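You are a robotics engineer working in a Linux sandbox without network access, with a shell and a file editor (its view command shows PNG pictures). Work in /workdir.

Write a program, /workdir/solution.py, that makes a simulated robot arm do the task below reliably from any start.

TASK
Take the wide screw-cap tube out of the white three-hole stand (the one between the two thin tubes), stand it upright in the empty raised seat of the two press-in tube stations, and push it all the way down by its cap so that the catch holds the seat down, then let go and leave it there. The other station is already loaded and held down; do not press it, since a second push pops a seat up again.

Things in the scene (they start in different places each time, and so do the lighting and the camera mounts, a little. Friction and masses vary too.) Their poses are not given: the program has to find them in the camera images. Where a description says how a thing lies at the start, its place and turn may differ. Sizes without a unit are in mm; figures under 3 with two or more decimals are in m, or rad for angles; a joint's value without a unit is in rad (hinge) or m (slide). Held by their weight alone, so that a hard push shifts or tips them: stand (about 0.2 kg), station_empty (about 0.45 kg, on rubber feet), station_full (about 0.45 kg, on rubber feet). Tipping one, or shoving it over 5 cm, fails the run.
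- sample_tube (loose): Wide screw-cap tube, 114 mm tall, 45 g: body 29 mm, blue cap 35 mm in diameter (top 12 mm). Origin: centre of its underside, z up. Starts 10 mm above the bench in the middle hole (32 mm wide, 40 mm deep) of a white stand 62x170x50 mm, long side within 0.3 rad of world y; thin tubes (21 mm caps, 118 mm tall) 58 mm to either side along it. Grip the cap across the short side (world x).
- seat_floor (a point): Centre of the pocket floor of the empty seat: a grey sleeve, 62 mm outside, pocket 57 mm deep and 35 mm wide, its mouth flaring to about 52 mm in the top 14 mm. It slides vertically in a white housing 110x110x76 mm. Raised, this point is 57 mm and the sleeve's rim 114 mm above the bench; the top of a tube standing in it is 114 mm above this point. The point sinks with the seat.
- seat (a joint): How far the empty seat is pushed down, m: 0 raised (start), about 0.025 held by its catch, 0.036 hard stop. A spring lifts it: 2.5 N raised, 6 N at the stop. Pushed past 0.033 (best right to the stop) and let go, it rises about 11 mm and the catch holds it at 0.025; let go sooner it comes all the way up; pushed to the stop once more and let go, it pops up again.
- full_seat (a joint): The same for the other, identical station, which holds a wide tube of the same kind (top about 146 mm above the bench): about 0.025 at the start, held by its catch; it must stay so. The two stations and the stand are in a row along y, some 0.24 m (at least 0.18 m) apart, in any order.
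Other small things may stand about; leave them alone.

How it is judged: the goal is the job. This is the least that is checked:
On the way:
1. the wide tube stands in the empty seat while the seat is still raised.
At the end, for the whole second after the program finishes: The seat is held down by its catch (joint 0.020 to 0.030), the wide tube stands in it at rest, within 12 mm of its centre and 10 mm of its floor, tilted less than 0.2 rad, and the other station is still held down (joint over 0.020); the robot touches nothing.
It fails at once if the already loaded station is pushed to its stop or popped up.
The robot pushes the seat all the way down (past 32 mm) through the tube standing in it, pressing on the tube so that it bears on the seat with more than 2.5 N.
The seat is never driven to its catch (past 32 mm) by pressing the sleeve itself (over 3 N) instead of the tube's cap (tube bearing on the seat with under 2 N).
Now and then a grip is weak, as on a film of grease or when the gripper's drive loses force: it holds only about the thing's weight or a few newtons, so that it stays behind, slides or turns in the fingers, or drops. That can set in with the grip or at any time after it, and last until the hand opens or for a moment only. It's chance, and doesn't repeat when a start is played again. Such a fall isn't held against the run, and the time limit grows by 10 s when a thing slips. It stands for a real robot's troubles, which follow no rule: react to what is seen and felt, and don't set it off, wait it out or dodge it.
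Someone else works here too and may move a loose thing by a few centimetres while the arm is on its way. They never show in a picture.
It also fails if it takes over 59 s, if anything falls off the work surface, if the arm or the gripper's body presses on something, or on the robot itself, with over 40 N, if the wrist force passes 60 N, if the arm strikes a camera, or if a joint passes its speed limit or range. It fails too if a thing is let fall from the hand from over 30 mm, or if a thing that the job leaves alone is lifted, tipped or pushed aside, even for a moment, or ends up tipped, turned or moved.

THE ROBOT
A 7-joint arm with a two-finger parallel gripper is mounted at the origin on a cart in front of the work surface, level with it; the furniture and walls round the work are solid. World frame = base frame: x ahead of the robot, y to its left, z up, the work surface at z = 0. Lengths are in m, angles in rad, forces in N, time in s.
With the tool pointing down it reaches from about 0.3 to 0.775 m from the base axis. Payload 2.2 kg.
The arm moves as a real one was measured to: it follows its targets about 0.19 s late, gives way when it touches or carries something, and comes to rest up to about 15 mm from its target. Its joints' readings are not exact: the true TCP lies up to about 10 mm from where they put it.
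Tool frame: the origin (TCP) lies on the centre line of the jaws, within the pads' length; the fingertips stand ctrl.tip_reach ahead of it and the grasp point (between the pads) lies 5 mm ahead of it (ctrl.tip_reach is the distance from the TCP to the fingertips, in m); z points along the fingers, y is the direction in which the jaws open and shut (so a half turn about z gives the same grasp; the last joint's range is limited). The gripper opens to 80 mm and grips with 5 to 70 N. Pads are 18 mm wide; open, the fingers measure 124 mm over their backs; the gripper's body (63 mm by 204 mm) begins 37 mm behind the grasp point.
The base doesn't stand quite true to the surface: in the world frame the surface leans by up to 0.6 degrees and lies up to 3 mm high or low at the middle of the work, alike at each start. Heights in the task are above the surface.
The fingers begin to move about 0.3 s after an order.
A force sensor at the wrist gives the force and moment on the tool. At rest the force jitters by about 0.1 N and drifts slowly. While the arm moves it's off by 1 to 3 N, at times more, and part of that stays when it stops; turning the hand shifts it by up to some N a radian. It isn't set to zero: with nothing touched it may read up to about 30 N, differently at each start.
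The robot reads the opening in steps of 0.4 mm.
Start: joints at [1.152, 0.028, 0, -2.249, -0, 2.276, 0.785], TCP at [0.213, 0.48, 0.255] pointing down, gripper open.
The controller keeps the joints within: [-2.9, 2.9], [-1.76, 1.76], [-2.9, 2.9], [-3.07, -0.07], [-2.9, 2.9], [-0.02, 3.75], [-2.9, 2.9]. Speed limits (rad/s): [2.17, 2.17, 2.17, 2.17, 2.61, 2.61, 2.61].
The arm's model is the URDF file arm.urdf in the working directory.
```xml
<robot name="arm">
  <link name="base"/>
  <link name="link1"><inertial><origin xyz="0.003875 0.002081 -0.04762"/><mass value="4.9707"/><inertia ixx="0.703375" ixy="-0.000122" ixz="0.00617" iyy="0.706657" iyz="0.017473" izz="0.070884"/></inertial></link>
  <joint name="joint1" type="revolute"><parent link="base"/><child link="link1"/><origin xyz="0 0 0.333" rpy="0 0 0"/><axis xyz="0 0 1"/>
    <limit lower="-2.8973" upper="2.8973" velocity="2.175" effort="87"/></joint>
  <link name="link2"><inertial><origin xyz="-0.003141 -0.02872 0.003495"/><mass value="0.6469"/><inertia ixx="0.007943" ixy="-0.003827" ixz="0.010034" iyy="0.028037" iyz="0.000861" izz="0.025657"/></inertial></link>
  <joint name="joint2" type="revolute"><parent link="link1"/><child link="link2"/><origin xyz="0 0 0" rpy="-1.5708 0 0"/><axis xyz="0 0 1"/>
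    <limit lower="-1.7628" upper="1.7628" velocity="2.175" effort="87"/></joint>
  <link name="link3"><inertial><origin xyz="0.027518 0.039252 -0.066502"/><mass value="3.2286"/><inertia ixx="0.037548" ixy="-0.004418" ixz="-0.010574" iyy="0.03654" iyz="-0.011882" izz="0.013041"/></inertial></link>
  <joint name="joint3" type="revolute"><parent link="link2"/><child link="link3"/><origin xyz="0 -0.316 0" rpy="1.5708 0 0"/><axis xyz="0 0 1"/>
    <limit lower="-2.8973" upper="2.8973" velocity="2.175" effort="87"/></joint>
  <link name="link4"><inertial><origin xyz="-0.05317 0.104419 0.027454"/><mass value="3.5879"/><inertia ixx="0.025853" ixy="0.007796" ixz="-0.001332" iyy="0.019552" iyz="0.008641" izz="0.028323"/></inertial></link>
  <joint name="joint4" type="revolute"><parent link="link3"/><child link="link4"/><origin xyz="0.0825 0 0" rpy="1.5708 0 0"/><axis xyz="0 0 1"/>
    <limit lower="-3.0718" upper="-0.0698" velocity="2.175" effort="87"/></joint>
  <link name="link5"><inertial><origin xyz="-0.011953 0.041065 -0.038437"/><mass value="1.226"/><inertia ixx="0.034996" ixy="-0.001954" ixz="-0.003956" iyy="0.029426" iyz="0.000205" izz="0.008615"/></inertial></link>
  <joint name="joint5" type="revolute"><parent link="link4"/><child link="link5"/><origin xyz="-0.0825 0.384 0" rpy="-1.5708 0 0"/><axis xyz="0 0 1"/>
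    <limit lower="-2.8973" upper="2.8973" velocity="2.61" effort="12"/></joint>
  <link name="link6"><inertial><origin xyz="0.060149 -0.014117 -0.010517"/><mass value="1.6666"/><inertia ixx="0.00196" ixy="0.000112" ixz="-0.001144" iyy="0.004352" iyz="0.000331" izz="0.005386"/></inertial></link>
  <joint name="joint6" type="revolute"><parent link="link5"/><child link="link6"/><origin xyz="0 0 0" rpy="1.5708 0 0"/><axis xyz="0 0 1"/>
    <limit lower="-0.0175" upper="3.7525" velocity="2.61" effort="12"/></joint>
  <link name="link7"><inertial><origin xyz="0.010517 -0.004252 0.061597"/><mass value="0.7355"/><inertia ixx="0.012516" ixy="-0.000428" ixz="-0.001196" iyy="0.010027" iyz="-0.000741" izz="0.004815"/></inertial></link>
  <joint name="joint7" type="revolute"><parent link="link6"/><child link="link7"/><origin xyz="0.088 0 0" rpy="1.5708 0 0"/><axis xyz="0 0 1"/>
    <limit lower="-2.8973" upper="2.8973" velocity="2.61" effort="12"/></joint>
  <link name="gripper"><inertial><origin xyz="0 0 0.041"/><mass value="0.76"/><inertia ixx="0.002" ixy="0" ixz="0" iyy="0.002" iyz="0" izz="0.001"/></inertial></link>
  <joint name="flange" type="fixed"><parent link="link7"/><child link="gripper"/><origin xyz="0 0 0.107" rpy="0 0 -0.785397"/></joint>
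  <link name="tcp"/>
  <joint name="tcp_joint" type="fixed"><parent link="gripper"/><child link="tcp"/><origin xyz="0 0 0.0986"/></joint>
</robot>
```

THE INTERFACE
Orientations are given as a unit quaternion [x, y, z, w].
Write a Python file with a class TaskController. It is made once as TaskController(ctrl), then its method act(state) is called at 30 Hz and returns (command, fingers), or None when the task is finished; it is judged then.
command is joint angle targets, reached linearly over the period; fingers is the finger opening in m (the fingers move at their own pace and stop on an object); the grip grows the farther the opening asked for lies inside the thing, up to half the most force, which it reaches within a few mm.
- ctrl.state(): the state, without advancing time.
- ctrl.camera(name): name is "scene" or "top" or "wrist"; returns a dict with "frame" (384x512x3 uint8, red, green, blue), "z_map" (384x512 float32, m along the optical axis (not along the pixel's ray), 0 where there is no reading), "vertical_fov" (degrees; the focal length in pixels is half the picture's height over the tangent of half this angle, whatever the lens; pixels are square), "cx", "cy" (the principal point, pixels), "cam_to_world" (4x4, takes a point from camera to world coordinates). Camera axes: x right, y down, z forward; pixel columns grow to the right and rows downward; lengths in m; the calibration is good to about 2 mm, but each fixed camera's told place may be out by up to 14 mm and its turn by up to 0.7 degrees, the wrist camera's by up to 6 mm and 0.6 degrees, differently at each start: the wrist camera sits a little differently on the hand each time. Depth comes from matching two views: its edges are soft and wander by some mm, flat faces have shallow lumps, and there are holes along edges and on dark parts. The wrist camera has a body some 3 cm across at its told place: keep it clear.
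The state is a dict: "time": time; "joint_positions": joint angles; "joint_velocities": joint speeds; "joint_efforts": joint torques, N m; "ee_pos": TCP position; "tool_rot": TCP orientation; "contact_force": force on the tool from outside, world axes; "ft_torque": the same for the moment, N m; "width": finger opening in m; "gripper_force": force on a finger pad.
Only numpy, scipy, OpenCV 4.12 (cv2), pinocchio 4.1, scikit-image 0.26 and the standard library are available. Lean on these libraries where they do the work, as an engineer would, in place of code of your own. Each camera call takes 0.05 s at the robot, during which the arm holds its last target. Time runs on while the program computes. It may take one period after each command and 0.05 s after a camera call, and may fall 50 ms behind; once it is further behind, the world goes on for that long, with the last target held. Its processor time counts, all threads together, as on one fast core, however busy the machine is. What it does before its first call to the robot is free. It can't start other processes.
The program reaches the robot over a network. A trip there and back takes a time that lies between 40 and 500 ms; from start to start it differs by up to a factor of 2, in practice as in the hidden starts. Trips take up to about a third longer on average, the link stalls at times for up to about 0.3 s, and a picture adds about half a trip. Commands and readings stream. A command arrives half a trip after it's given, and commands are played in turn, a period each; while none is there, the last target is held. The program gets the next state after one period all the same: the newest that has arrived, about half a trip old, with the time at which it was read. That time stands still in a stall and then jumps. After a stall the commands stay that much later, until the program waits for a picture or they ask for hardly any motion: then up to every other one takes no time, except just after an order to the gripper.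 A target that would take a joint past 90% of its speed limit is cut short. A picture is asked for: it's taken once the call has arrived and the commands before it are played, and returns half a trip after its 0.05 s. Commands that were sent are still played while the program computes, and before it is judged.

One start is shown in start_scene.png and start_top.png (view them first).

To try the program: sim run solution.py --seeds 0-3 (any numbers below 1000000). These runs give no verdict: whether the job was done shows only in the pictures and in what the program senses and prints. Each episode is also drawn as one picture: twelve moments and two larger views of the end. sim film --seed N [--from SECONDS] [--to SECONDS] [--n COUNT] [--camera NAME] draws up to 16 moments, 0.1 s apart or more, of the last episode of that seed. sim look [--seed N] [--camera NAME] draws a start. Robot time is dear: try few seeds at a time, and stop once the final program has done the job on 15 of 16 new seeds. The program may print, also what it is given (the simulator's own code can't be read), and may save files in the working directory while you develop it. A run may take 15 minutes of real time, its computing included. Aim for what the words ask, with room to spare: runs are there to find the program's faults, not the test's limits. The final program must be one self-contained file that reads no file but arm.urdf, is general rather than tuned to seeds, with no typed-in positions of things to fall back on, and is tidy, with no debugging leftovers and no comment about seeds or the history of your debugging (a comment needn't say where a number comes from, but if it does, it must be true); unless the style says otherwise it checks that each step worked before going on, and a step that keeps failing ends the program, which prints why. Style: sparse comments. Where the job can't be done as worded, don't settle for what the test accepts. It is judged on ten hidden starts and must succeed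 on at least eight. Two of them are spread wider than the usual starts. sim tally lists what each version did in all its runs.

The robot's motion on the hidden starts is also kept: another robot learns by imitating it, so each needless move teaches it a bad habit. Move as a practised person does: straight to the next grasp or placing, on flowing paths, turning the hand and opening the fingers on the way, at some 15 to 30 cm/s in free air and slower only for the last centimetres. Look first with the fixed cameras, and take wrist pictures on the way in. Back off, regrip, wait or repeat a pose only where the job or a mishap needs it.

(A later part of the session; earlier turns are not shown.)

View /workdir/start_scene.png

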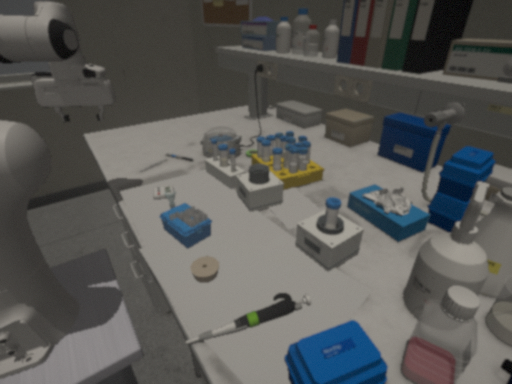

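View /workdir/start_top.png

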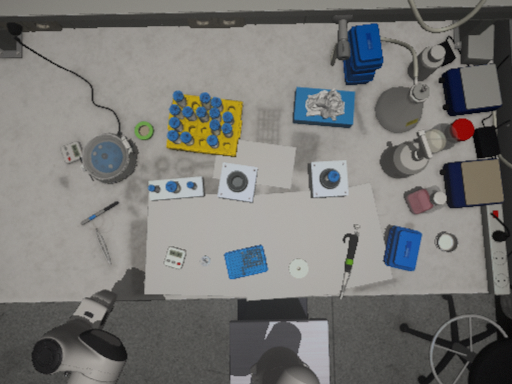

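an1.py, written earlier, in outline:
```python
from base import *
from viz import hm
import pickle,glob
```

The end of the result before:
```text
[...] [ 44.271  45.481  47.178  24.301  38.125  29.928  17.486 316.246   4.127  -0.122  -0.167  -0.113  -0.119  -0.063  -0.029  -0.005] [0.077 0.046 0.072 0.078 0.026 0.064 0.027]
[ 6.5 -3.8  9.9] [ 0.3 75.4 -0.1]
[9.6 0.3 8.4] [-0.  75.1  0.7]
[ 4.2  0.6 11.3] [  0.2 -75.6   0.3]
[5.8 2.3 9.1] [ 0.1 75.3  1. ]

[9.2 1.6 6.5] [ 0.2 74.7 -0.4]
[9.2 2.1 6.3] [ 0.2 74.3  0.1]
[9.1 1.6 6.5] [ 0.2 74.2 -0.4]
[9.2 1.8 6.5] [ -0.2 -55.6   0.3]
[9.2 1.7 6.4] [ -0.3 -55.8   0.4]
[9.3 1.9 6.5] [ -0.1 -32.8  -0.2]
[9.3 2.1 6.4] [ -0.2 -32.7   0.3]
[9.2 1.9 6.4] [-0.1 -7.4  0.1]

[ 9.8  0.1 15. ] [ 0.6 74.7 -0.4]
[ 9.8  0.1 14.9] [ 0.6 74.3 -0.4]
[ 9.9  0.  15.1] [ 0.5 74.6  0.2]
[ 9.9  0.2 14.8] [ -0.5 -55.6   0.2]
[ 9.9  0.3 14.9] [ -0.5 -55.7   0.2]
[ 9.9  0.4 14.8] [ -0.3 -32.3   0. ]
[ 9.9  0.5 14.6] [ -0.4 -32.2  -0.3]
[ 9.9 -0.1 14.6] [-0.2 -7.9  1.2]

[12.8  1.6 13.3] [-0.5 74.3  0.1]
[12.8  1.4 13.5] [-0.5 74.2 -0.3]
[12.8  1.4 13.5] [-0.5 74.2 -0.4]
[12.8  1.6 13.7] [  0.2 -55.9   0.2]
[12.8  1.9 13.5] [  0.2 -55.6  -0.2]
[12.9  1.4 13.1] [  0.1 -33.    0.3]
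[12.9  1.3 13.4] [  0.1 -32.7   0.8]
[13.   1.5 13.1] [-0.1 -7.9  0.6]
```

```bash
cd /workdir; cat > an4.py <<'E'
from an1 import *
import time
UP=np.array([0,0,1.])
def cal(v):
    near=cv2.morphologyEx((v.valid&(v.depth<.122)).astype('u1'),cv2.MORPH_CLOSE,np.ones((5,5)))
    n,lab,st,_=cv2.connectedComponentsWithStats(near)
    out=[]
    for k in np.argsort(-st[1:,4])[:2]+1:
        m=lab==k
        rows=np.flatnonzero(m.sum(1)>25);top=rows[0]
        band=m.copy();band[:top+5]=0;band[top+30:]=0
        core=cv2.erode(band.astype('u1'),np.ones((1,17)))>0
        x=np.median(v.xyz[core&v.valid][:,0])
        r,c=np.nonzero(m[:top+14]);ray=v.rays[r,c];P=v.eye+ray*((x-v.eye[0])/ray[:,0])[:,None]
        s=np.sign(P[:,1].mean())
        out.append([x,np.median([np.min(P[r==i,1]*s)*s for i in range(top+4,top+14)]),P[r==top,2].mean()])
    return np.array(out).mean(0)
M=np.array([[0,-.9309,-.3654,.0799],[1,-.0005,.0009,.006],[-.0011,-.3654,.9309,-.0776],[0,0,0,1]])
def cyl(P,top,ax):
    d=P-top;s=-d@ax;return np.linalg.norm(d+s[:,None]*ax,axis=1),s
def box(r,s,R,a,b):
    u,w=r-R,np.maximum(a-s,s-b)
    return np.hypot(np.maximum(u,0),np.maximum(w,0))+np.minimum(np.maximum(u,w),0)
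def fit_tube(v,top,ax):
    P=v.xyz[::2,::2][v.valid[::2,::2]];B=v.blue[::2,::2][v.valid[::2,::2]]
    r,s=cyl(P,top,ax);m=(r<.024)&(s>-.01)&(s<.065);P,B=P[m],B[m]
    def res(x):
        a=ax+np.r_[x[3:],0];a/=np.linalg.norm(a);r,s=cyl(P,x[:3],a)
        return np.where(B,box(r,s,.0175,0,.012),r-.0145)
    o=optimize.least_squares(res,np.r_[top,0,0],loss='cauchy',f_scale=.001,x_scale=[1,1,1,10,10],max_nfev=15)
    return o.x,cyl(P,o.x[:3],ax+np.r_[o.x[3:],0])
PROF=np.array([(31,-38),(31,0),(26,0),(17.5,-14),(17.5,-57),(0,-57)])*1e-3
def fit_seat(v,c):
    P=v.xyz[::2,::2][v.valid[::2,::2]];P=P[(np.linalg.norm(P[:,:2]-c[:2],axis=1)<.04)&(P[:,2]>c[2]-.03)&(P[:,2]<c[2]+.01)]
    a,d=PROF[:-1],np.diff(PROF,axis=0)
    def res(x):
        rz=np.c_[np.linalg.norm(P[:,:2]-x[:2],axis=1),P[:,2]-x[2]][:,None]-a
        return np.linalg.norm(rz-np.clip((rz*d).sum(-1)/(d*d).sum(-1),0,1)[...,None]*d,axis=-1).min(1)
    o=optimize.least_squares(res,c,loss='cauchy',f_scale=.0015,max_nfev=20)
    return o.x,np.c_[np.linalg.norm(P[:,:2]-o.x[:2],axis=1),P[:,2]-o.x[2]]
ims=[]
def sc(r,z):
    im=np.full((400,250,3),255,'u1');im[np.clip((50-z*5e3).astype(int),0,399),np.clip((r*5e3).astype(int),0,249)]=0;ims.append(im)
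for f in sorted(glob.glob('data/exp1*')):
    log,pics=pickle.load(open(f,'rb'));m=BenchMap(View(pics[0][2]));t=m.find_stand()[0];seat=m.find_seat()[0]
    off=np.array([.00875,0,.012])-cal(View(pics[1][2],M));print(off*1e3,t*1e3,seat*1e3)
    for i in range(2,9):
        p=pics[i][2];T=p['cam_to_world'].copy();T[:3,3]+=T[:3,:3]@M[:3,:3].T@off;v=View(p,T)
        z=v.xyz[...,2];bench=np.median(z[v.valid&(abs(z)<.015)])
        if i<6:
            n,lab=cv2.connectedComponents(v.blue.astype('u1'))
            k=np.bincount(lab[v.blue&v.valid&(np.linalg.norm(v.xyz[...,:2]-t,axis=-1)<.03)]).argmax()
            mk=ndimage.binary_fill_holes(lab==k);h=np.percentile(z[mk&v.valid],60)
            ray=v.rays[mk];Pp=v.eye+ray*((h-.006-v.eye[2])/ray[:,2])[:,None];w=1/np.abs(ray[:,2])**3;c=np.average(Pp,0,w)
            ww=(Pp[:,:2]-c[:2])@T[:2,0]
            t0=time.process_time();x,(r,s)=fit_tube(v,c+[0,0,.006],UP)
            print('tube',c[:2]*1e3,round(h*1e3,1),'bench',round(bench*1e3,1),'dia',round(np.ptp(ww)*1e3,1),x*1e3,time.process_time()-t0)
            if i==5: sc(r,-s)
        else:
            t0=time.process_time();x,rz=fit_seat(v,np.r_[seat,bench+.114]);print('seat',x*1e3,bench*1e3,time.process_time()-t0)
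            if i==7: sc(*rz.T)
cv2.imwrite('m.png',np.hstack(ims))
E
OMP_NUM_THREADS=1 python3 an4.py
```

View /workdir/m.png

```text
[-0.4 -1.6  5.5] [565.4 266.4] [ 525. -176.]
tube [573.9 261.5] 129.4 bench 5.6 dia 33.8 [572.7 261.4 129.4 -27.2   5.4] 0.010315523000000049
tube [573.9 261.2] 129.3 bench 5.6 dia 33.8 [573.  261.2 129.2 -31.9   5.3] 0.00788077399999998
tube [572.9 262.5] 129.0 bench 5.1 dia 34.7 [572.6 262.8 129.  -16.6  -0.4] 0.01192639300000009
tube [572.7 262.7] 128.9 bench 5.0 dia 34.8 [572.3 263.2 129.  -21.8   0.4] 0.012322203999999948
seat [ 528.1 -180.1  117. ] 4.1078625 0.019116587999999934
seat [ 528.  -180.1  116.8] 4.1089954 0.024390188999999896
seat [ 528.4 -177.2  116.6] 3.0504763 0.03704413200000001
[-1.1 -0.1 -3. ] [ 568.1 -122.5] [567.  82.]
tube [ 582.7 -132.9] 128.3 bench 5.2 dia 34.0 [ 582.1 -133.   128.3   -6.6   16.8] 0.007726241999999939
tube [ 582.5 -133.4] 127.9 bench 5.2 dia 34.2 [ 582.2 -133.4  127.9   -7.3   14.4] 0.007690530999999945
tube [ 582.6 -131.6] 127.5 bench 4.4 dia 34.3 [ 581.9 -131.3  127.5  -19.    12.9] 0.008186020000000016
tube [ 582.5 -131.2] 127.4 bench 4.1 dia 34.5 [ 581.8 -131.   127.4  -16.    13.7] 0.010840386999999896
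seat [572.4  78.8 127.1] 5.583376 0.04550775200000001
seat [573.1  78.9 125.2] 5.527705 0.03209737700000004
seat [580.2  73.  118.2] 4.481241 0.06179534699999989
[-4.1 -1.6 -1.3] [634.  50.] [ 525. -143.]
tube [639.4  44.3] 129.0 bench 5.6 dia 34.0 [638.8  44.2 128.9 -17.    5. ] 0.008727974000000138
tube [639.2  44. ] 128.7 bench 6.1 dia 33.6 [638.2  43.8 128.6 -30.3   2.2] 0.008582222000000028
tube [638.6  45.6] 128.4 bench 5.0 dia 34.3 [637.8  45.9 128.4 -23.4   8.7] 0.011224400999999995
tube [638.4  45.8] 128.3 bench 4.9 dia 34.3 [637.8  46.2 128.3 -19.6   7.6] 0.011588960999999953
seat [ 531.5 -153.1  116.9] 4.528493 0.027208735999999956
seat [ 531.3 -153.2  116.8] 4.485786 0.03317931399999985
seat [ 531.6 -150.4  116.5] 3.257066 0.04535972300000002
```

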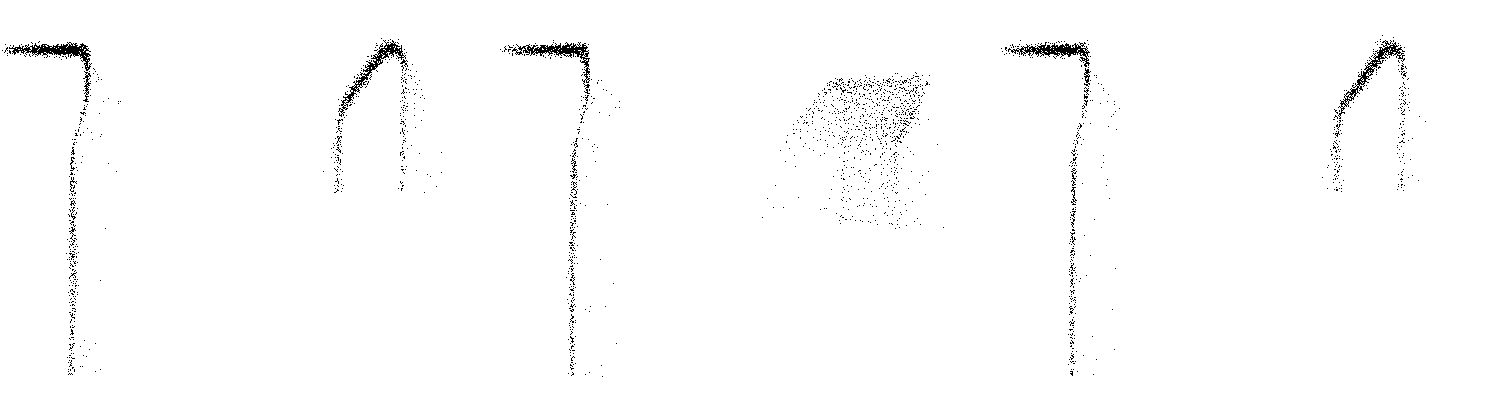

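```bash
cd /workdir; cat > an5.py <<'E'
from an1 import *
for f in sorted(glob.glob('data/exp1*')):
    log,pics=pickle.load(open(f,'rb'));print()
    for i in range(1,9):
        v=View(pics[i][2]);P=v.xyz[::4,::4][v.valid[::4,::4]];A=np.c_[P[:,:2]-P[:,:2].mean(0),np.ones(len(P))];pl=np.zeros(3)
        for b in (.02,.008,.003,.002):
            k=abs(P[:,2]-A@pl)<b;pl=np.linalg.lstsq(A[k],P[k,2],rcond=None)[0]
        s=pics[i][3];print(i,pl*1e3,k.mean().round(2),s['ee_pos']*1e3,Rotation.from_quat(s['tool_rot']).as_matrix()[:,2]*1e3)
E
python3 an5.py
```

```text

1 [26.2  4.   3.1] 0.37 [213.4 479.3 254.5] [   -0.3    -0.7 -1000. ]
2 [ 24.7 -14.7  11.7] 0.62 [561.  262.2 247.7] [  18.6   -4.2 -999.8]
3 [ 25.1 -15.   11.7] 0.62 [562.9 264.9 247.7] [  16.5   -2.6 -999.9]
4 [ 24.3 -13.9  11.1] 0.66 [563.1 265.  182.6] [ -13.   -14.6 -999.8]
5 [ 23.8 -13.4  10.9] 0.67 [563.6 265.4 178.1] [ -12.3  -14.1 -999.8]
6 [ 10.  -25.7   9.8] 0.73 [ 517.5 -174.5  268.6] [ -15.8   -0.9 -999.9]
7 [  9.7 -25.9   9.8] 0.73 [ 518.6 -173.1  269.3] [ -13.9   -0.  -999.9]
8 [ 10.  -23.9   8.8] 0.7 [ 523.2 -174.6  199.2] [ -18.7    1.9 -999.8]

1 [27.1  3.3 -4.5] 0.36 [213.4 479.3 254.5] [   -0.3    -0.7 -1000. ]
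2 [ 13.5 -23.6   2.4] 0.77 [ 558.4 -120.9  247.5] [  13.3  -18.4 -999.7]
3 [ 13.3 -24.1   2.5] 0.76 [ 565.9 -122.1  246.9] [  10.2  -15.  -999.8]
4 [ 13.8 -22.6   1.4] 0.75 [ 565.5 -121.6  182.3] [ -20.1   -3.2 -999.8]
5 [ 13.8 -22.    1.2] 0.74 [ 566.1 -121.6  177.8] [ -19.4   -2.9 -999.8]
6 [ 21.5 -20.1   3.2] 0.62 [568.7  81.6 264.4] [    2.1     5.8 -1000. ]
7 [ 21.7 -20.1   3.2] 0.62 [568.7  81.8 264.4] [    2.2     5.  -1000. ]
8 [ 21.6 -17.2   2.1] 0.67 [565.3  81.  197.9] [ -18.4    1.6 -999.8]

1 [32.4  4.8 -4.8] 0.35 [213.3 479.3 254.5] [   -0.3    -0.7 -1000. ]
2 [ 23.9 -16.7   4.6] 0.66 [626.7  47.  247.4] [  16.1  -13.3 -999.8]
3 [ 23.8 -17.1   4.7] 0.65 [631.4  49.7 247.4] [  13.8   -9.8 -999.9]
4 [ 23.8 -15.8   3.9] 0.64 [631.3  50.1 180.5] [ -18.5   -7.7 -999.8]
5 [ 23.7 -15.4   3.7] 0.64 [631.9  50.2 177.7] [ -17.2   -7.3 -999.8]
6 [ 15.5 -21.8   2.9] 0.68 [ 529.1 -142.7  266.1] [ -22.8    5.6 -999.7]
7 [ 15.3 -21.9   2.9] 0.68 [ 527.7 -142.8  265.9] [ -22.1    5.9 -999.7]
8 [ 15.9 -19.2   2. ] 0.67 [ 523.3 -141.2  198.1] [ -18.5    4.1 -999.8]
```

```bash
cd /workdir; cat > solution.py <<'E'
"""Move the wide tube from its stand into the empty press-in station and latch the seat."""
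from collections import deque, namedtuple

import cv2
import numpy as np
import pinocchio as pin
from scipy import ndimage, optimize
from scipy.spatial import cKDTree
from scipy.spatial.transform import Rotation

cv2.setNumThreads(1)
norm = np.linalg.norm

DT = 1 / 30
UP = np.array([0.0, 0.0, 1.0])

TUBE_LENGTH, BODY_RADIUS, CAP_RADIUS, CAP_HEIGHT = 0.114, 0.0145, 0.0175, 0.012
STAND_HEIGHT, CAP_IN_STAND, THIN_SPACING = 0.050, 0.124, 0.058
HOUSING_HEIGHT, RIM_HEIGHT, POCKET_DEPTH = 0.076, 0.114, 0.057
SEAT_STROKE, SEAT_LATCHED = 0.036, 0.025
CAP_RAISED = RIM_HEIGHT - POCKET_DEPTH + TUBE_LENGTH
CAP_LATCHED = CAP_RAISED - SEAT_LATCHED
SLEEVE_PROFILE = 1e-3 * np.array([(31, -38), (31, 0), (26, 0), (17.5, -14), (17.5, -57), (0, -57)])

OPEN, RELEASE, GRIP, POKE = 0.060, 0.050, 0.018, 0.008
GRASP_POINT = np.array([0.0, 0.0, 0.005])
GRIP_DEPTH = 0.007
FAST, NEAR, SLOW, ACCELERATION = 0.28, 0.12, 0.06, 0.8

# Compliance and friction of the arm, fitted to logged motion.
JOINT_STIFFNESS = np.diag([44.0, 45, 47, 24, 38, 30, 17])
TOOL_STIFFNESS = np.diag([320.0, 320, 320, 4, 4, 4])
JOINT_FRICTION = np.array([0.85, 1.1, 0.65, 0.72, 0.6, 0.68, 0.28])
UNCOMPENSATED_WEIGHT = 1.5

CELL = 0.003
MAP_CORNER, MAP_SHAPE = np.array([0.15, -0.65]), (250, 434)

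Tube = namedtuple("Tube", "top axis")  # centre of the cap's top; unit vector from foot to cap


class Mishap(Exception):
    """A step went wrong and may be tried again."""


class GiveUp(Exception):
    """The job cannot go on."""


def unit(v):
    return v / norm(v, axis=-1, keepdims=True)


def turn(rotvec):
    return Rotation.from_rotvec(rotvec).as_matrix()


def swing(a, b):
    """The smallest rotation that takes direction a to direction b."""
    return pin.Quaternion.FromTwoVectors(a, b).matrix()


def pointing_down(yaw):
    return turn(yaw * UP) @ np.diag([1.0, -1.0, -1.0])


def fit_bench(points):
    """Coefficients of z = a x + b y + c for the bench, or None if too little of it shows."""
    rows = np.c_[points[:, :2], np.ones(len(points))]
    low = points[np.abs(points[:, 2]) < 0.035, 2]
    if len(low) < 300:
        return None
    plane = np.array([0, 0, np.median(low)])
    for band in (0.015, 0.008, 0.005, 0.003):
        near = np.abs(points[:, 2] - rows @ plane) < band
        plane = np.linalg.lstsq(rows[near], points[near, 2], rcond=None)[0]
    return plane if near.sum() > 200 and norm(plane[:2]) < 0.08 else None


def ring_share(mask, inner, outer):
    """For each cell of a grid, the share of a ring round it that the mask covers."""
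    n = int(outer / CELL)
    radius = np.hypot(*np.mgrid[-n:n + 1, -n:n + 1]) * CELL
    ring = ((radius >= inner) & (radius <= outer)).astype(np.float32)
    return cv2.filter2D(mask.astype(np.float32), -1, ring / ring.sum(), borderType=cv2.BORDER_CONSTANT)


def tube_coordinates(points, top, axis):
    """Distance from the tube's axis and depth below its top."""
    offset = points - top
    depth = -offset @ axis
    return norm(offset + depth[:, None] * axis, axis=1), depth


class View:
    """A picture as a coloured point cloud."""

    def __init__(self, picture, pose=None, step=1):
        pose = picture["cam_to_world"] if pose is None else pose
        rows, cols = picture["z_map"].shape
        focal = rows / 2 / np.tan(np.radians(picture["vertical_fov"]) / 2)
        u, v = np.meshgrid(np.arange(0, cols, step) - picture["cx"], np.arange(0, rows, step) - picture["cy"])
        self.depth = picture["z_map"][::step, ::step]
        self.valid = self.depth > 0
        self.pixel = step / focal
        self.eye = pose[:3, 3]
        self.rays = (np.stack([u, v, np.full(u.shape, focal)], -1).reshape(-1, 3) @ pose[:3, :3].T / focal)
        self.rays = self.rays.reshape(*u.shape, 3)
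        self.xyz = self.eye + self.rays * self.depth[..., None]
        hsv = cv2.cvtColor(np.ascontiguousarray(picture["frame"][::step, ::step]), cv2.COLOR_RGB2HSV)
        self.blue = cv2.inRange(hsv, (95, 110, 20), (120, 255, 255)) > 0
        self.pale = hsv[..., 1] < 90
        self.bench = 0.0

    def fingertip_edge(self):
        """Midpoint of the two fingertips' edges that face the camera; the view must be in tool axes."""
        near = cv2.morphologyEx((self.valid & (self.depth < 0.122)).astype(np.uint8), cv2.MORPH_CLOSE, np.ones((5, 5)))
        count, labels, stats, _ = cv2.connectedComponentsWithStats(near)
        if count < 3:
            raise GiveUp("the wrist camera does not show the fingertips")
        corners = []
        for label in np.argsort(-stats[1:, cv2.CC_STAT_AREA])[:2] + 1:
            finger = labels == label
            tip = np.argmax(finger.sum(1) > 25)
            face = cv2.erode(finger.astype(np.uint8), np.ones((1, 17))) > 0
            face[:tip + 5] = face[tip + 30:] = False
            x = np.median(self.xyz[face & self.valid, 0])
            row, col = np.nonzero(finger[:tip + 14])
            rays = self.rays[row, col]
            points = self.eye + rays * (x - self.eye[0]) / rays[:, :1]
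            inner = [min(points[row == r, 1], key=abs) for r in range(tip + 4, tip + 14)]
            corners.append((x, np.median(inner), points[row == tip, 2].mean()))
        return np.mean(corners, axis=0)

    def wide_caps(self, region=True):
        """Centres of the blue patches that are as large as a wide cap."""
        depth = cv2.medianBlur(np.ascontiguousarray(self.depth), 3)
        smooth = cv2.morphologyEx(depth, cv2.MORPH_GRADIENT, np.ones((2, 2))) < 0.003 + 4 * self.pixel * depth
        mask = (self.blue & self.valid & smooth & region).astype(np.uint8)
        _, labels = cv2.connectedComponents(mask)
        centres = []
        for label, box in enumerate(ndimage.find_objects(labels), 1):
            points = self.xyz[box][labels[box] == label]
            if len(points) >= 12:
                spread = np.linalg.eigvalsh(np.cov(points.T))[-1] ** 0.5
                if 0.0070 < spread < 0.0135:
                    centres.append(points.mean(0))
        return centres

    def fit_tube(self, patch, axes):
        """Fit the tube to the cap seen at patch, starting from the best of the given axes."""
        keep = self.valid & (self.xyz[..., 2] > self.bench + 0.005)
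        points, blue = self.xyz[keep], self.blue[keep]
        distance = norm(points - patch, axis=1)
        cap, body = points[blue & (distance < 0.03)], points[~blue & (distance < 0.1)]
        cap = cap[::1 + len(cap) // 400]
        sight = unit(patch - self.eye)

        def start(axis):
            facing = abs(axis @ sight)
            centre = patch + sight * (0.006 * facing ** 2 + 0.013 * (1 - facing ** 2))
            return centre + axis * CAP_HEIGHT / 2

        def on_body(candidates, top, axis, band):
            radius, depth = tube_coordinates(candidates, top, axis)
            return candidates[(np.abs(radius - BODY_RADIUS) < band) & (depth > 0.022) & (depth < 0.095)]

        def cap_error(top, axis):
            radius, depth = tube_coordinates(cap, top, axis)
            out = np.c_[radius - CAP_RADIUS, np.abs(depth - CAP_HEIGHT / 2) - CAP_HEIGHT / 2]
            return norm(np.maximum(out, 0), axis=1) + np.minimum(out.max(1), 0)

        def errors(x):
            axis = unit(x[3:])
            return np.r_[cap_error(x[:3], axis), tube_coordinates(wall, x[:3], axis)[0] - BODY_RADIUS,
                         0.01 * (norm(x[3:]) - 1)]

        if len(cap) < 12:
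            return None
        sparse = body[::1 + len(body) // 1500]
        axis = max(axes, key=lambda a: len(on_body(sparse, start(a), a, 0.004)))
        top = start(axis)
        for band in (0.008, 0.003):
            wall = on_body(body, top, axis, band)
            wall = wall[::1 + len(wall) // 400]
            x = optimize.least_squares(errors, np.r_[top, axis], loss="cauchy", f_scale=0.001,
                                       x_scale=[1, 1, 1, 15, 15, 15], max_nfev=10).x
            top, axis = x[:3], unit(x[3:])
        if len(wall) < 15 or np.mean(np.abs(cap_error(top, axis)) < 0.002) < 0.7:
            return None
        return Tube(top, axis)

    def fit_seat(self, guess):
        """Centre of the raised sleeve's rim near the guess, or None."""
        points = self.xyz[self.valid & ~self.blue]
        height = points[:, 2] - self.bench
        half = 40
        cells = np.round((points[np.abs(height - RIM_HEIGHT + 0.003) < 0.008, :2] - guess[:2]) / CELL).astype(int) + half
        cells = cells[((cells >= 0) & (cells <= 2 * half)).all(1)]
        grid = np.zeros((2 * half + 1, 2 * half + 1), bool)
        grid[cells[:, 0], cells[:, 1]] = True
        score = ring_share(grid, 0.021, 0.031) - ring_share(grid, 0.036, 0.046) - ring_share(grid, 0, 0.012)
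        if score.max() < 0.25:
            return None
        xy = guess[:2] + CELL * (np.array(np.unravel_index(score.argmax(), score.shape)) - half)
        points = points[(norm(points[:, :2] - xy, axis=1) < 0.038) & (np.abs(height - RIM_HEIGHT + 0.012) < 0.017)]
        points = points[::1 + len(points) // 600]
        corners, sides = SLEEVE_PROFILE[:-1], np.diff(SLEEVE_PROFILE, axis=0)

        def errors(centre):
            offset = np.c_[norm(points[:, :2] - centre[:2], axis=1), points[:, 2] - centre[2]][:, None] - corners
            along = np.clip((offset * sides).sum(-1) / (sides ** 2).sum(-1), 0, 1)
            return norm(offset - along[..., None] * sides, axis=-1).min(1)

        fit = optimize.least_squares(errors, np.r_[xy, self.bench + RIM_HEIGHT], loss="soft_l1", f_scale=0.001,
                                     max_nfev=12)
        return fit.x if np.median(fit.fun) < 0.002 else None


class BenchMap:
    """Heights and colours of the bench on a grid, from the top camera."""

    def __init__(self, view):
        cells = np.round((view.xyz[..., :2] - MAP_CORNER) / CELL).astype(int)
        inside = view.valid & (cells >= 0).all(-1) & (cells < MAP_SHAPE).all(-1)
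        points, cells = view.xyz[inside], cells[inside]
        plane = fit_bench(points[::9])
        if plane is None:
            raise GiveUp("the top camera does not show the bench")
        points[:, 2] -= points[:, :2] @ plane[:2] + plane[2]
        order = np.argsort(points[:, 2])
        highest = np.full(MAP_SHAPE, -1)
        highest[cells[order, 0], cells[order, 1]] = order
        highest = highest[tuple(ndimage.distance_transform_edt(highest < 0, return_distances=False, return_indices=True))]
        self.height = cv2.medianBlur(points[highest, 2].astype(np.float32), 3)
        self.blue, self.pale = view.blue[inside][highest], view.pale[inside][highest]
        self.blue_points = points[view.blue[inside]]

    @staticmethod
    def sample(layer, xy):
        cells = np.clip(np.round((xy - MAP_CORNER) / CELL).astype(int), 0, np.array(MAP_SHAPE) - 1)
        return layer[cells[..., 0], cells[..., 1]]

    def find_seat(self):
        h = self.height
        score = (ring_share(self.pale & (np.abs(h - HOUSING_HEIGHT) < 0.012), 0.039, 0.051)
                 * ring_share(self.pale & (np.abs(h - RIM_HEIGHT + 0.006) < 0.016), 0.021, 0.030)
                 * ring_share(self.pale & (h < 0.1), 0, 0.012))
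        score = cv2.GaussianBlur(score, (0, 0), 1)
        if score.max() < 0.3:
            raise GiveUp("no empty raised seat is in sight")
        return np.r_[MAP_CORNER + CELL * np.array(np.unravel_index(score.argmax(), MAP_SHAPE)), RIM_HEIGHT]

    def find_stand(self):
        """The wide cap between two thin ones on a narrow white stand, and the stand's turn from world y."""
        caps = self.blue & (self.height > 0.085) & (self.height < 0.14)
        deck = self.pale & (np.abs(self.height - STAND_HEIGHT) < 0.014)
        free = self.height < 0.035
        edges = np.array([(x, y) for x in (-0.023, 0.023) for y in np.linspace(-0.078, 0.078, 27)])
        spot = 0.005 * np.mgrid[-1:2, -1:2].reshape(2, -1).T
        thin = np.r_[spot + (0, THIN_SPACING), spot - (0, THIN_SPACING)]
        angles = np.linspace(-0.8, 0.8, 81)
        spin = turn(-angles[:, None] * UP)[:, :2, :2]
        _, _, stats, centres = cv2.connectedComponentsWithStats(caps.astype(np.uint8))
        best, found = 0.2, None
        for area, centre in zip(stats[1:, cv2.CC_STAT_AREA] * CELL ** 2, centres[1:]):
            xy = MAP_CORNER + CELL * centre[::-1]
            score = (self.sample(deck, xy + edges @ spin).mean(1) * self.sample(caps, xy + thin @ spin).mean(1)
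                     * self.sample(free, xy + edges * (1.9, 1) @ spin).mean(1))
            if 5e-4 < area < 16e-4 and score.max() > best:
                best, found = score.max(), (np.r_[xy, CAP_IN_STAND], np.average(angles, weights=score ** 4))
        if found is None:
            raise GiveUp("no stand with a wide tube is in sight")
        return found

    def highest_between(self, a, b, reach=0.04):
        side = np.linspace(-reach, reach, 13)
        patch = np.stack(np.meshgrid(side, side), -1).reshape(-1, 2)
        return float(self.sample(self.height, np.linspace(a[:2], b[:2], 40)[:, None] + patch).max())


class Arm:
    """Kinematics, path planning and the arm's compliance."""

    MOBILITY = np.diag([1, 1, 0.1, 1, 1, 1, 1])

    def __init__(self):
        self.model = pin.buildModelFromUrdf("arm.urdf")
        self.data = self.model.createData()
        self.tcp = self.model.getFrameId("tcp")
        self.lower, self.upper = self.model.lowerPositionLimit + 0.1, self.model.upperPositionLimit - 0.1

    def pose(self, q):
        pin.framesForwardKinematics(self.model, self.data, q)
        frame = self.data.oMf[self.tcp]
        return frame.translation.copy(), frame.rotation.copy()

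    def jacobian(self, q):
        return pin.computeFrameJacobian(self.model, self.data, q, self.tcp, pin.LOCAL_WORLD_ALIGNED)

    def solve(self, position, rotation, q, steps=60):
        for _ in range(steps):
            p, r = self.pose(q)
            error = np.r_[position - p, pin.log3(rotation @ r.T)]
            if norm(error) < 1e-4:
                return q
            jac = self.jacobian(q)
            step = self.MOBILITY @ jac.T @ np.linalg.solve(jac @ self.MOBILITY @ jac.T + 1e-5 * np.eye(6), error)
            q = np.clip(q + step * min(1, 0.4 / np.abs(step).max()), self.lower, self.upper)
        return None

    def reach(self, position, rotation, q):
        """Joint angles near q for a pose, winding the last joint the other way if need be."""
        for last in (q[6], -2.0, 2.0):
            goal = self.solve(position, rotation, np.r_[q[:6], last])
            if goal is not None:
                return goal
        return None

    def plan(self, q, waypoints, rotation, rounding=0.04, turning=(0, 1)):
        """Path lengths and joint angles along a polyline with rounded corners, or None if out of reach."""
        corners = [self.pose(q)[0], *waypoints]
        curve = [corners[:1]]
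        t = np.linspace(0, 1, 12)[:, None]
        for a, b, c in zip(corners, corners[1:], corners[2:]):
            before, after = (b + (end - b) * min(0.5, rounding / (norm(end - b) + 1e-9)) for end in (a, c))
            curve.append((1 - t) ** 2 * before + 2 * t * (1 - t) * b + t ** 2 * after)
        curve = np.vstack(curve + [corners[-1:]])
        arc = np.r_[0, np.cumsum(norm(np.diff(curve, axis=0), axis=1) + 1e-7)]
        goal = self.reach(corners[-1], rotation, q)
        if goal is None:
            return None
        lengths = np.linspace(0, arc[-1], 8 + int(arc[-1] / 0.012 + np.abs(goal - q).max() / 0.1))
        points = np.column_stack([np.interp(lengths, arc, column) for column in curve.T])
        share = np.clip((lengths / arc[-1] - turning[0]) / (turning[1] - turning[0]), 0, 1)
        guide = q + (share ** 2 * (3 - 2 * share))[:, None] * (goal - q)
        path = [q]
        for point, previous, current in zip(points[1:], guide, guide[1:]):
            path.append(self.solve(point, self.pose(current)[1], path[-1] + current - previous, steps=12))
            if path[-1] is None or np.abs(path[-1] - path[-2]).max() > 0.6:
                return None
        return lengths, np.array(path)

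    def target(self, q, friction, force, shift):
        """The joint target that holds q, shifted at the TCP, against friction while exerting a force."""
        jac = self.jacobian(q)
        stiffness = JOINT_STIFFNESS + jac.T @ TOOL_STIFFNESS @ jac
        torque = friction * JOINT_FRICTION + jac[:3].T @ (force + UNCOMPENSATED_WEIGHT * UP)
        offset = np.linalg.solve(stiffness, torque) + jac.T @ np.linalg.solve(jac @ jac.T + 1e-4 * np.eye(6),
                                                                            np.r_[shift, 0, 0, 0])
        return np.clip(q + offset, self.lower - 0.08, self.upper + 0.08)


class TaskController:
    """Each step of the job is a generator that yields once per control period."""

    def __init__(self, ctrl):
        self.arm = Arm()
        self.ctrl = ctrl
        self.state = ctrl.state()
        self.q = np.array(self.state["joint_positions"])
        self.last_q = self.q
        self.speed = 0.0
        self.opening = 0.08
        self.push = 0.0
        self.sliding, self.friction, self.trim = np.zeros(7), np.zeros(7), np.zeros(3)
        self.trail = deque([self.arm.pose(self.q)[0]], maxlen=16)
        self.trimming = np.ones(3)
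        self.forces = deque(maxlen=3)
        self.force_zero = np.array(self.state["contact_force"])
        self.level = np.eye(3)
        self.bench = 0.0
        self.steps = self.job()

    def act(self, state):
        self.state = state
        self.forces.append(state["contact_force"])
        try:
            next(self.steps)
        except StopIteration:
            return None
        except GiveUp as reason:
            print(f"Giving up: {reason}.")
            return None
        return self.servo(), self.opening

    # Motion

    def servo(self):
        """Feed friction and load forward, and trim away what error is left while moving slowly."""
        self.sliding = np.clip(self.sliding + (self.q - self.last_q) / 0.001, -1, 1)
        self.friction += 0.4 * (self.sliding - self.friction)
        self.last_q = self.q
        self.trail.append(self.position)
        trail = np.array(self.trail)
        if norm(trail[-1] - trail[0]) < 0.05:
            errors = np.linspace(trail[:-1], trail[1:], 6).reshape(-1, 3) - self.state["ee_pos"]
            error = errors[norm(errors, axis=1).argmin()]
            self.trim = np.clip(self.trim + 1.8 * DT * self.trimming * np.clip(error, -0.005, 0.005), -0.012, 0.012)
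        return self.arm.target(self.q, self.friction, -self.push * UP, self.trim)

    @property
    def position(self):
        return self.arm.pose(self.q)[0]

    @property
    def rotation(self):
        return self.level @ self.arm.pose(self.q)[1]

    @property
    def force(self):
        return np.mean(self.forces, axis=0) - self.force_zero

    def tare(self):
        self.force_zero = np.array(self.state["contact_force"])

    def move(self, waypoints, rotation=None, speed=FAST, end_speed=0.0, watch=None, **shape):
        rotation = self.rotation if rotation is None else rotation
        plan = self.arm.plan(self.q, waypoints, self.level.T @ rotation, **shape)
        if plan is None:
            raise Mishap("the pose is out of reach")
        lengths, path = plan
        limits = np.minimum(speed, 1.4 / (np.abs(np.gradient(path, lengths, axis=0)).max(1) + 1e-9))
        limits[-1] = min(limits[-1], end_speed)
        for i in range(len(limits) - 2, -1, -1):
            limits[i] = min(limits[i], np.sqrt(limits[i + 1] ** 2 + 2 * ACCELERATION * lengths[1]))
        travelled = 0.0
        while travelled < lengths[-1]:
            self.speed = min(self.speed + ACCELERATION * DT, np.sqrt(np.interp(travelled, lengths, limits ** 2)))
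            travelled += self.speed * DT + 1e-6
            self.q = np.array([np.interp(travelled, lengths, column) for column in path.T])
            yield
            if watch:
                watch()
        self.speed = min(self.speed, end_speed)

    def wait(self, seconds, until=None):
        self.speed = 0.0
        for _ in range(round(seconds / DT)):
            if until and until():
                return True
            yield
        return False

    def expect_free(self):
        if norm(self.force) > 8:
            raise Mishap("the hand met something")

    def expect_held(self):
        if self.state["width"] < 0.026:
            raise Mishap("the tube slipped out of the fingers")

    # Sight

    def survey(self):
        """Map the bench, and find the wrist camera's true place from the fingertips."""
        self.map = BenchMap(View(self.ctrl.camera("top")))
        picture = self.ctrl.camera("wrist")
        position, rotation = self.arm.pose(self.q)
        self.told_mount = pin.SE3(rotation, position).inverse().homogeneous @ picture["cam_to_world"]
        edge = np.array([0.0088, 0.0, self.ctrl.tip_reach - 0.0015])
        self.mount = self.told_mount.copy()
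        self.mount[:3, 3] += np.clip(edge - View(picture, self.told_mount).fingertip_edge(), -0.008, 0.008)

    def look(self):
        """A wrist view, levelled on the bench, since the joint readings misstate the hand's tilt."""
        picture = self.ctrl.camera("wrist")
        self.state = self.ctrl.state()
        hand = picture["cam_to_world"] @ np.linalg.inv(self.told_mount)
        position = hand[:3, 3]
        coarse = View(picture, hand @ self.mount, step=6)
        plane = fit_bench(coarse.xyz[coarse.valid])
        if plane is not None:
            self.level = swing(unit(np.r_[-plane[:2], 1]), UP)
            self.bench = plane @ np.r_[position[:2], 1]
        hand[:3, :3] = self.level @ hand[:3, :3]
        view = View(picture, hand @ self.mount, step=2)
        view.bench, view.position, view.rotation = self.bench, position, hand[:3, :3]
        return view

    @staticmethod
    def track(view, tube, reach=0.08):
        """The tube afresh, given about where it was."""
        offset = view.xyz - tube.top
        region = (norm(offset[..., :2], axis=-1) < reach + CAP_RADIUS) & (np.abs(offset[..., 2]) < 0.035)
        patches = view.wide_caps(region)
        found = patches and view.fit_tube(min(patches, key=lambda p: norm(p - tube.top)), [tube.axis])
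        if not found:
            raise Mishap("the tube is not where it was expected")
        return found

    def held_tube(self, view, held):
        """The tube in tool axes, allowing for its having slid or turned between the pads."""
        pads = view.position + view.rotation @ GRASP_POINT
        cap = view.blue & view.valid & (norm(view.xyz - pads, axis=-1) < 0.035)
        axes = turn(np.linspace(-0.9, 0.9, 31)[:, None] * (0, 1, 0)) @ held.axis @ view.rotation.T
        tube = cap.sum() > 30 and view.fit_tube(view.xyz[cap].mean(0), axes)
        if not tube:
            self.expect_held()
            return held
        return Tube((tube.top - view.position) @ view.rotation, tube.axis @ view.rotation)

    def seated(self, tube):
        return (tube.axis[2] > np.cos(0.22) and norm(tube.top[:2] - self.seat[:2]) < 0.02
                and CAP_LATCHED - 0.008 < tube.top[2] - self.bench < CAP_RAISED + 0.008)

    # The job

    def job(self):
        self.survey()
        top, angle = self.map.find_stand()
        self.seat = self.map.find_seat()
        tube, rotation = Tube(top, UP), pointing_down(np.pi / 2 + angle)
        try:
            held = yield from self.pick(tube, rotation)
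            tube = yield from self.place(held)
            yield from self.press(tube)
        except Mishap as reason:
            raise GiveUp(reason)
        print("The tube is seated and the catch holds.")

    def pick(self, tube, rotation):
        """Grip the cap; returns the tube in tool axes."""

        def grasp():
            return tube.top - GRIP_DEPTH * tube.axis - rotation @ GRASP_POINT

        back = -rotation[:, 2]
        self.opening = OPEN
        hover = grasp() + 0.085 * back
        above = np.r_[hover[:2], max(hover[2] + 0.04, self.map.highest_between(hover, hover, 0.06) + 0.07)]
        yield from self.move([above, hover], rotation, end_speed=NEAR, rounding=0.12, turning=(0, 0.9))
        tube = self.track(self.look(), tube)
        for _ in range(4):
            aim = grasp()
            yield from self.move([aim + 0.05 * back, aim + 0.033 * back], rotation, NEAR, end_speed=SLOW)
            tube = self.track(self.look(), tube)
            if norm(grasp() - aim) < 0.006:
                break
        else:
            raise Mishap("the tube does not keep still")
        self.tare()
        yield from self.move([grasp() + 0.018 * back, grasp()], rotation, SLOW, watch=self.expect_free)
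        self.opening = GRIP
        yield from self.wait(1.8, lambda: self.state["width"] < 0.039 and self.state["gripper_force"] > 10)
        if not 0.026 < self.state["width"] < 0.039:
            raise Mishap("the fingers missed the cap")
        return Tube((tube.top - self.state["ee_pos"]) @ rotation, tube.axis @ rotation)

    def place(self, held):
        """Carry the tube to the seat, stand it on the pocket's floor and let go; returns where it stands."""

        def hand_at(height):
            """TCP position that puts the tube's foot at this height over the rim's centre."""
            return self.seat + height * UP - rotation @ (held.top - TUBE_LENGTH * held.axis)

        def blocked():
            self.expect_held()
            self.expect_free()

        rotation = swing(self.rotation @ held.axis, UP) @ self.rotation
        start, hover = self.position, hand_at(0.032)
        clear = self.map.highest_between(start, hover) + 0.028 - self.seat[2]
        height = hand_at(max(clear, 0.05))[2]
        yield from self.move([np.r_[start[:2], height], np.r_[hover[:2], height], hover], rotation,
                             end_speed=SLOW, watch=self.expect_held, turning=(0.2, 0.9))
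        for _ in range(4):
            view = self.look()
            held = self.held_tube(view, held)
            seat = view.fit_seat(self.seat)
            if seat is None:
                raise Mishap("the empty seat is not where it was expected")
            self.seat = seat
            tilt = norm(np.cross(rotation @ held.axis, UP))
            rotation = swing(rotation @ held.axis, UP) @ rotation
            if norm((hand_at(0) - self.position)[:2]) < 0.008 and tilt < 0.1:
                break
            yield from self.move([hand_at(0.016)], rotation, NEAR, end_speed=SLOW / 2, watch=self.expect_held)
        else:
            raise Mishap("the tube cannot be lined up with the seat")
        self.tare()
        yield from self.move([hand_at(0.004), hand_at(-POCKET_DEPTH)], rotation, 0.08, watch=blocked,
                             turning=(0, 0.3))
        self.opening = RELEASE
        if not (yield from self.wait(1.5, lambda: self.state["width"] > 0.039)):
            raise GiveUp("the fingers do not open")
        return Tube(self.seat + (TUBE_LENGTH - POCKET_DEPTH) * UP, UP)

    def press(self, tube):
        """Push the cap down to the stop with the closed fingertips, and see that the catch holds."""
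        heading = self.rotation[:, 0]
        rotation = pointing_down(np.arctan2(heading[1], heading[0]))

        def tips_at(height):
            return tube.top + (height + self.ctrl.tip_reach) * UP

        def follow_spring():
            depth = tips_at(0)[2] - self.position[2]
            self.push = np.interp(depth, [-0.001, 0.002, SEAT_STROKE], [0, 2.5, 6])
            if norm(self.force) > 25:
                raise Mishap("the seat is blocked")

        yield from self.move([tips_at(0.012)], rotation, NEAR)
        self.opening = POKE
        tube = self.track(self.look(), tube, 0.03)
        for _ in range(3):
            if not self.seated(tube):
                raise Mishap("the tube does not stand in the seat")
            if tube.top[2] - self.bench < CAP_LATCHED + 0.008:
                return
            yield from self.wait(1.5, lambda: self.state["width"] < 0.03)
            self.tare()
            self.trimming = np.zeros(3)
            yield from self.move([tips_at(0.004), tips_at(-SEAT_STROKE - 0.002)], rotation, SLOW, watch=follow_spring)
            for _ in range(60):
                sunk = tips_at(0)[2] - self.state["ee_pos"][2]
                if self.force[2] > (9 if sunk > SEAT_STROKE - 0.004 else 16):
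                    break
                self.push = min(self.push + 15 * DT, 12 + 8 * (self.force[2] > 9))
                yield
            yield from self.move([tips_at(0.02)], rotation, NEAR, watch=follow_spring)
            self.trimming = np.ones(3)
            tube = self.track(self.look(), tube, 0.03)
        raise GiveUp("the catch does not hold the seat")
E
cat > dbg_tail.py <<'E'

import pickle,os,time as _t
_T=TaskController
class _C:
    def __init__(s,c,o): s.c=c;s.o=o;s.tip_reach=c.tip_reach
    def state(s): return s.c.state()
    def camera(s,n):
        p=s.c.camera(n);s.o.pics.append((n,len(s.o.log),p));return p
def _r(x): return (np.array(x)*1e3).round(1).tolist() if x is not None else None
class TaskController(_T):
    def __init__(s,ctrl):
        s.log=[];s.pics=[];s.done=0;super().__init__(_C(ctrl,s))
    def act(s,st):
        try: r=super().act(st)
        except BaseException: s.dump();raise
        if r is None: s.dump();return None
        s.log.append((st,s.q.copy(),r[1],r[0],s.trim.copy(),s.force,s.push))
        return HOOK(s,r)
    def dump(s):
        n=f'data/run_{int(s.map.find_seat()[0]*1e3)}_{int(s.map.find_seat()[1]*1e3)}.pkl';print(n)
        pickle.dump((s.log,s.pics),open(n,'wb'))
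    def track(s,view,tube,*a):
        t=_T.track(view,tube,*a);print(round(s.state['time'],2),'track',_r(t.top),_r(t.axis[:2]),'h',_r(t.top[2]-s.bench),'hand',_r(view.position));return t
    def held_tube(s,view,h):
        t=super().held_tube(view,h);print(round(s.state['time'],2),'held',_r(h.top),_r(h.axis[:2]),'->',_r(t.top),_r(t.axis[:2]),'seat',_r(s.seat),_r(view.fit_seat(s.seat)));return t
def HOOK(s,r): return r
E
cat solution.py dbg_tail.py > dbg.py; sim run dbg.py --seeds 0-2
```

```text
seed 0: ran (12.91 s, 0.17 s of it while the program computed)
  peaks (forces smoothed over 0.04 s; joint_speed as a share of its limit): {'wrist_N': 17.43, 'joint_speed': 0.26}
  printed:
    2.86 track [577.9, 27.4, 127.2] [5.6, -18.2] h 123.6 hand [566.9, 39.1, 240.4]
    3.47 track [578.0, 28.2, 127.3] [-6.6, -2.4] h 123.5 hand [578.4, 24.3, 178.5]
    6.47 held [-1.2, 1.4, -3.9] [-4.4, -5.5] -> [0.2, -0.1, -4.1] [-7.7, -13.8] seat [453.0, -158.0, 114.0] [448.2, -166.7, 115.7]
    6.88 held [0.2, -0.1, -4.1] [-7.7, -13.8] -> [0.1, 0.0, -4.1] [-9.1, -12.9] seat [448.2, -166.7, 115.7] [448.6, -166.4, 115.4]
    8.94 track [447.5, -167.4, 172.8] [3.6, -11.0] h 170.9 hand [451.3, -167.9, 181.2]
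    11.51 track [446.8, -167.3, 147.9] [-5.6, -8.3] h 146.2 hand [448.1, -165.3, 185.4]
    The tube is seated and the catch holds.
    data/run_452_-158.pkl
seed 1: ran (10.09 s, 0.05 s of it while the program computed)
  peaks (forces smoothed over 0.04 s; joint_speed as a share of its limit): {'wrist_N': 5.31, 'joint_speed': 0.45}
  printed:
    2.52 track [535.9, 86.7, 126.9] [0.0, -10.5] h 123.5 hand [512.4, 112.6, 239.4]
    3.18 track [536.1, 87.5, 127.1] [7.5, -5.9] h 123.6 hand [531.8, 90.1, 178.2]
    6.25 held [-0.1, 1.3, -4.2] [-7.4, 5.9] -> [0.5, -0.8, -4.2] [-16.5, -23.9] seat [552.0, 325.0, 114.0] [563.0, 301.7, 118.8]
    6.7 held [0.5, -0.8, -4.2] [-16.5, -23.9] -> [0.5, -0.8, -4.3] [-13.8, -25.6] seat [563.0, 301.7, 118.8] [563.5, 301.6, 119.0]
    8.71 track [561.6, 303.2, 151.7] [3.1, -17.9] h 146.3 hand [564.2, 302.0, 183.0]
    The tube is seated and the catch holds.
    data/run_552_324.pkl
seed 2: ran (18.66 s, 0.12 s of it while the program computed)
  peaks (forces smoothed over 0.04 s; joint_speed as a share of its limit): {'wrist_N': 23.19, 'joint_speed': 0.36}
  printed:
    3.73 track [617.0, -150.7, 127.6] [5.2, -14.6] h 123.6 hand [613.6, -139.0, 238.0]
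    4.45 track [617.4, -149.8, 127.7] [3.7, -4.7] h 123.5 hand [619.1, -151.0, 180.4]
    7.53 held [-1.7, 0.9, -4.0] [-4.9, 3.5] -> [-0.7, -0.7, -1.2] [5.2, -1.3] seat [501.0, -5.0, 114.0] [490.7, -13.1, 116.9]
    7.97 held [-0.7, -0.7, -1.2] [5.2, -1.3] -> [-0.5, -0.9, 1.4] [-11.7, -4.4] seat [490.7, -13.1, 116.9] [491.1, -12.4, 116.9]
    10.12 track [489.8, -12.3, 173.8] [2.9, -7.1] h 170.8 hand [493.5, -11.1, 182.9]
    12.81 track [490.0, -11.8, 160.8] [9.0, 3.8] h 157.8 hand [489.5, -11.2, 185.9]
    15.13 track [496.4, -10.3, 158.8] [60.4, 5.3] h 155.9 hand [489.3, -9.9, 175.7]
    17.19 track [487.4, -11.8, 149.3] [-27.3, -15.0] h 146.3 hand [496.3, -7.8, 182.3]
    Giving up: the catch does not hold the seat.
    data/run_501_-5.pkl
seed 0 drawn, picture: /workdir/pics/film_10_0.png
seed 1 drawn, picture: /workdir/pics/film_10_1.png
seed 2 drawn, picture: /workdir/pics/film_10_2.png
3 run
```

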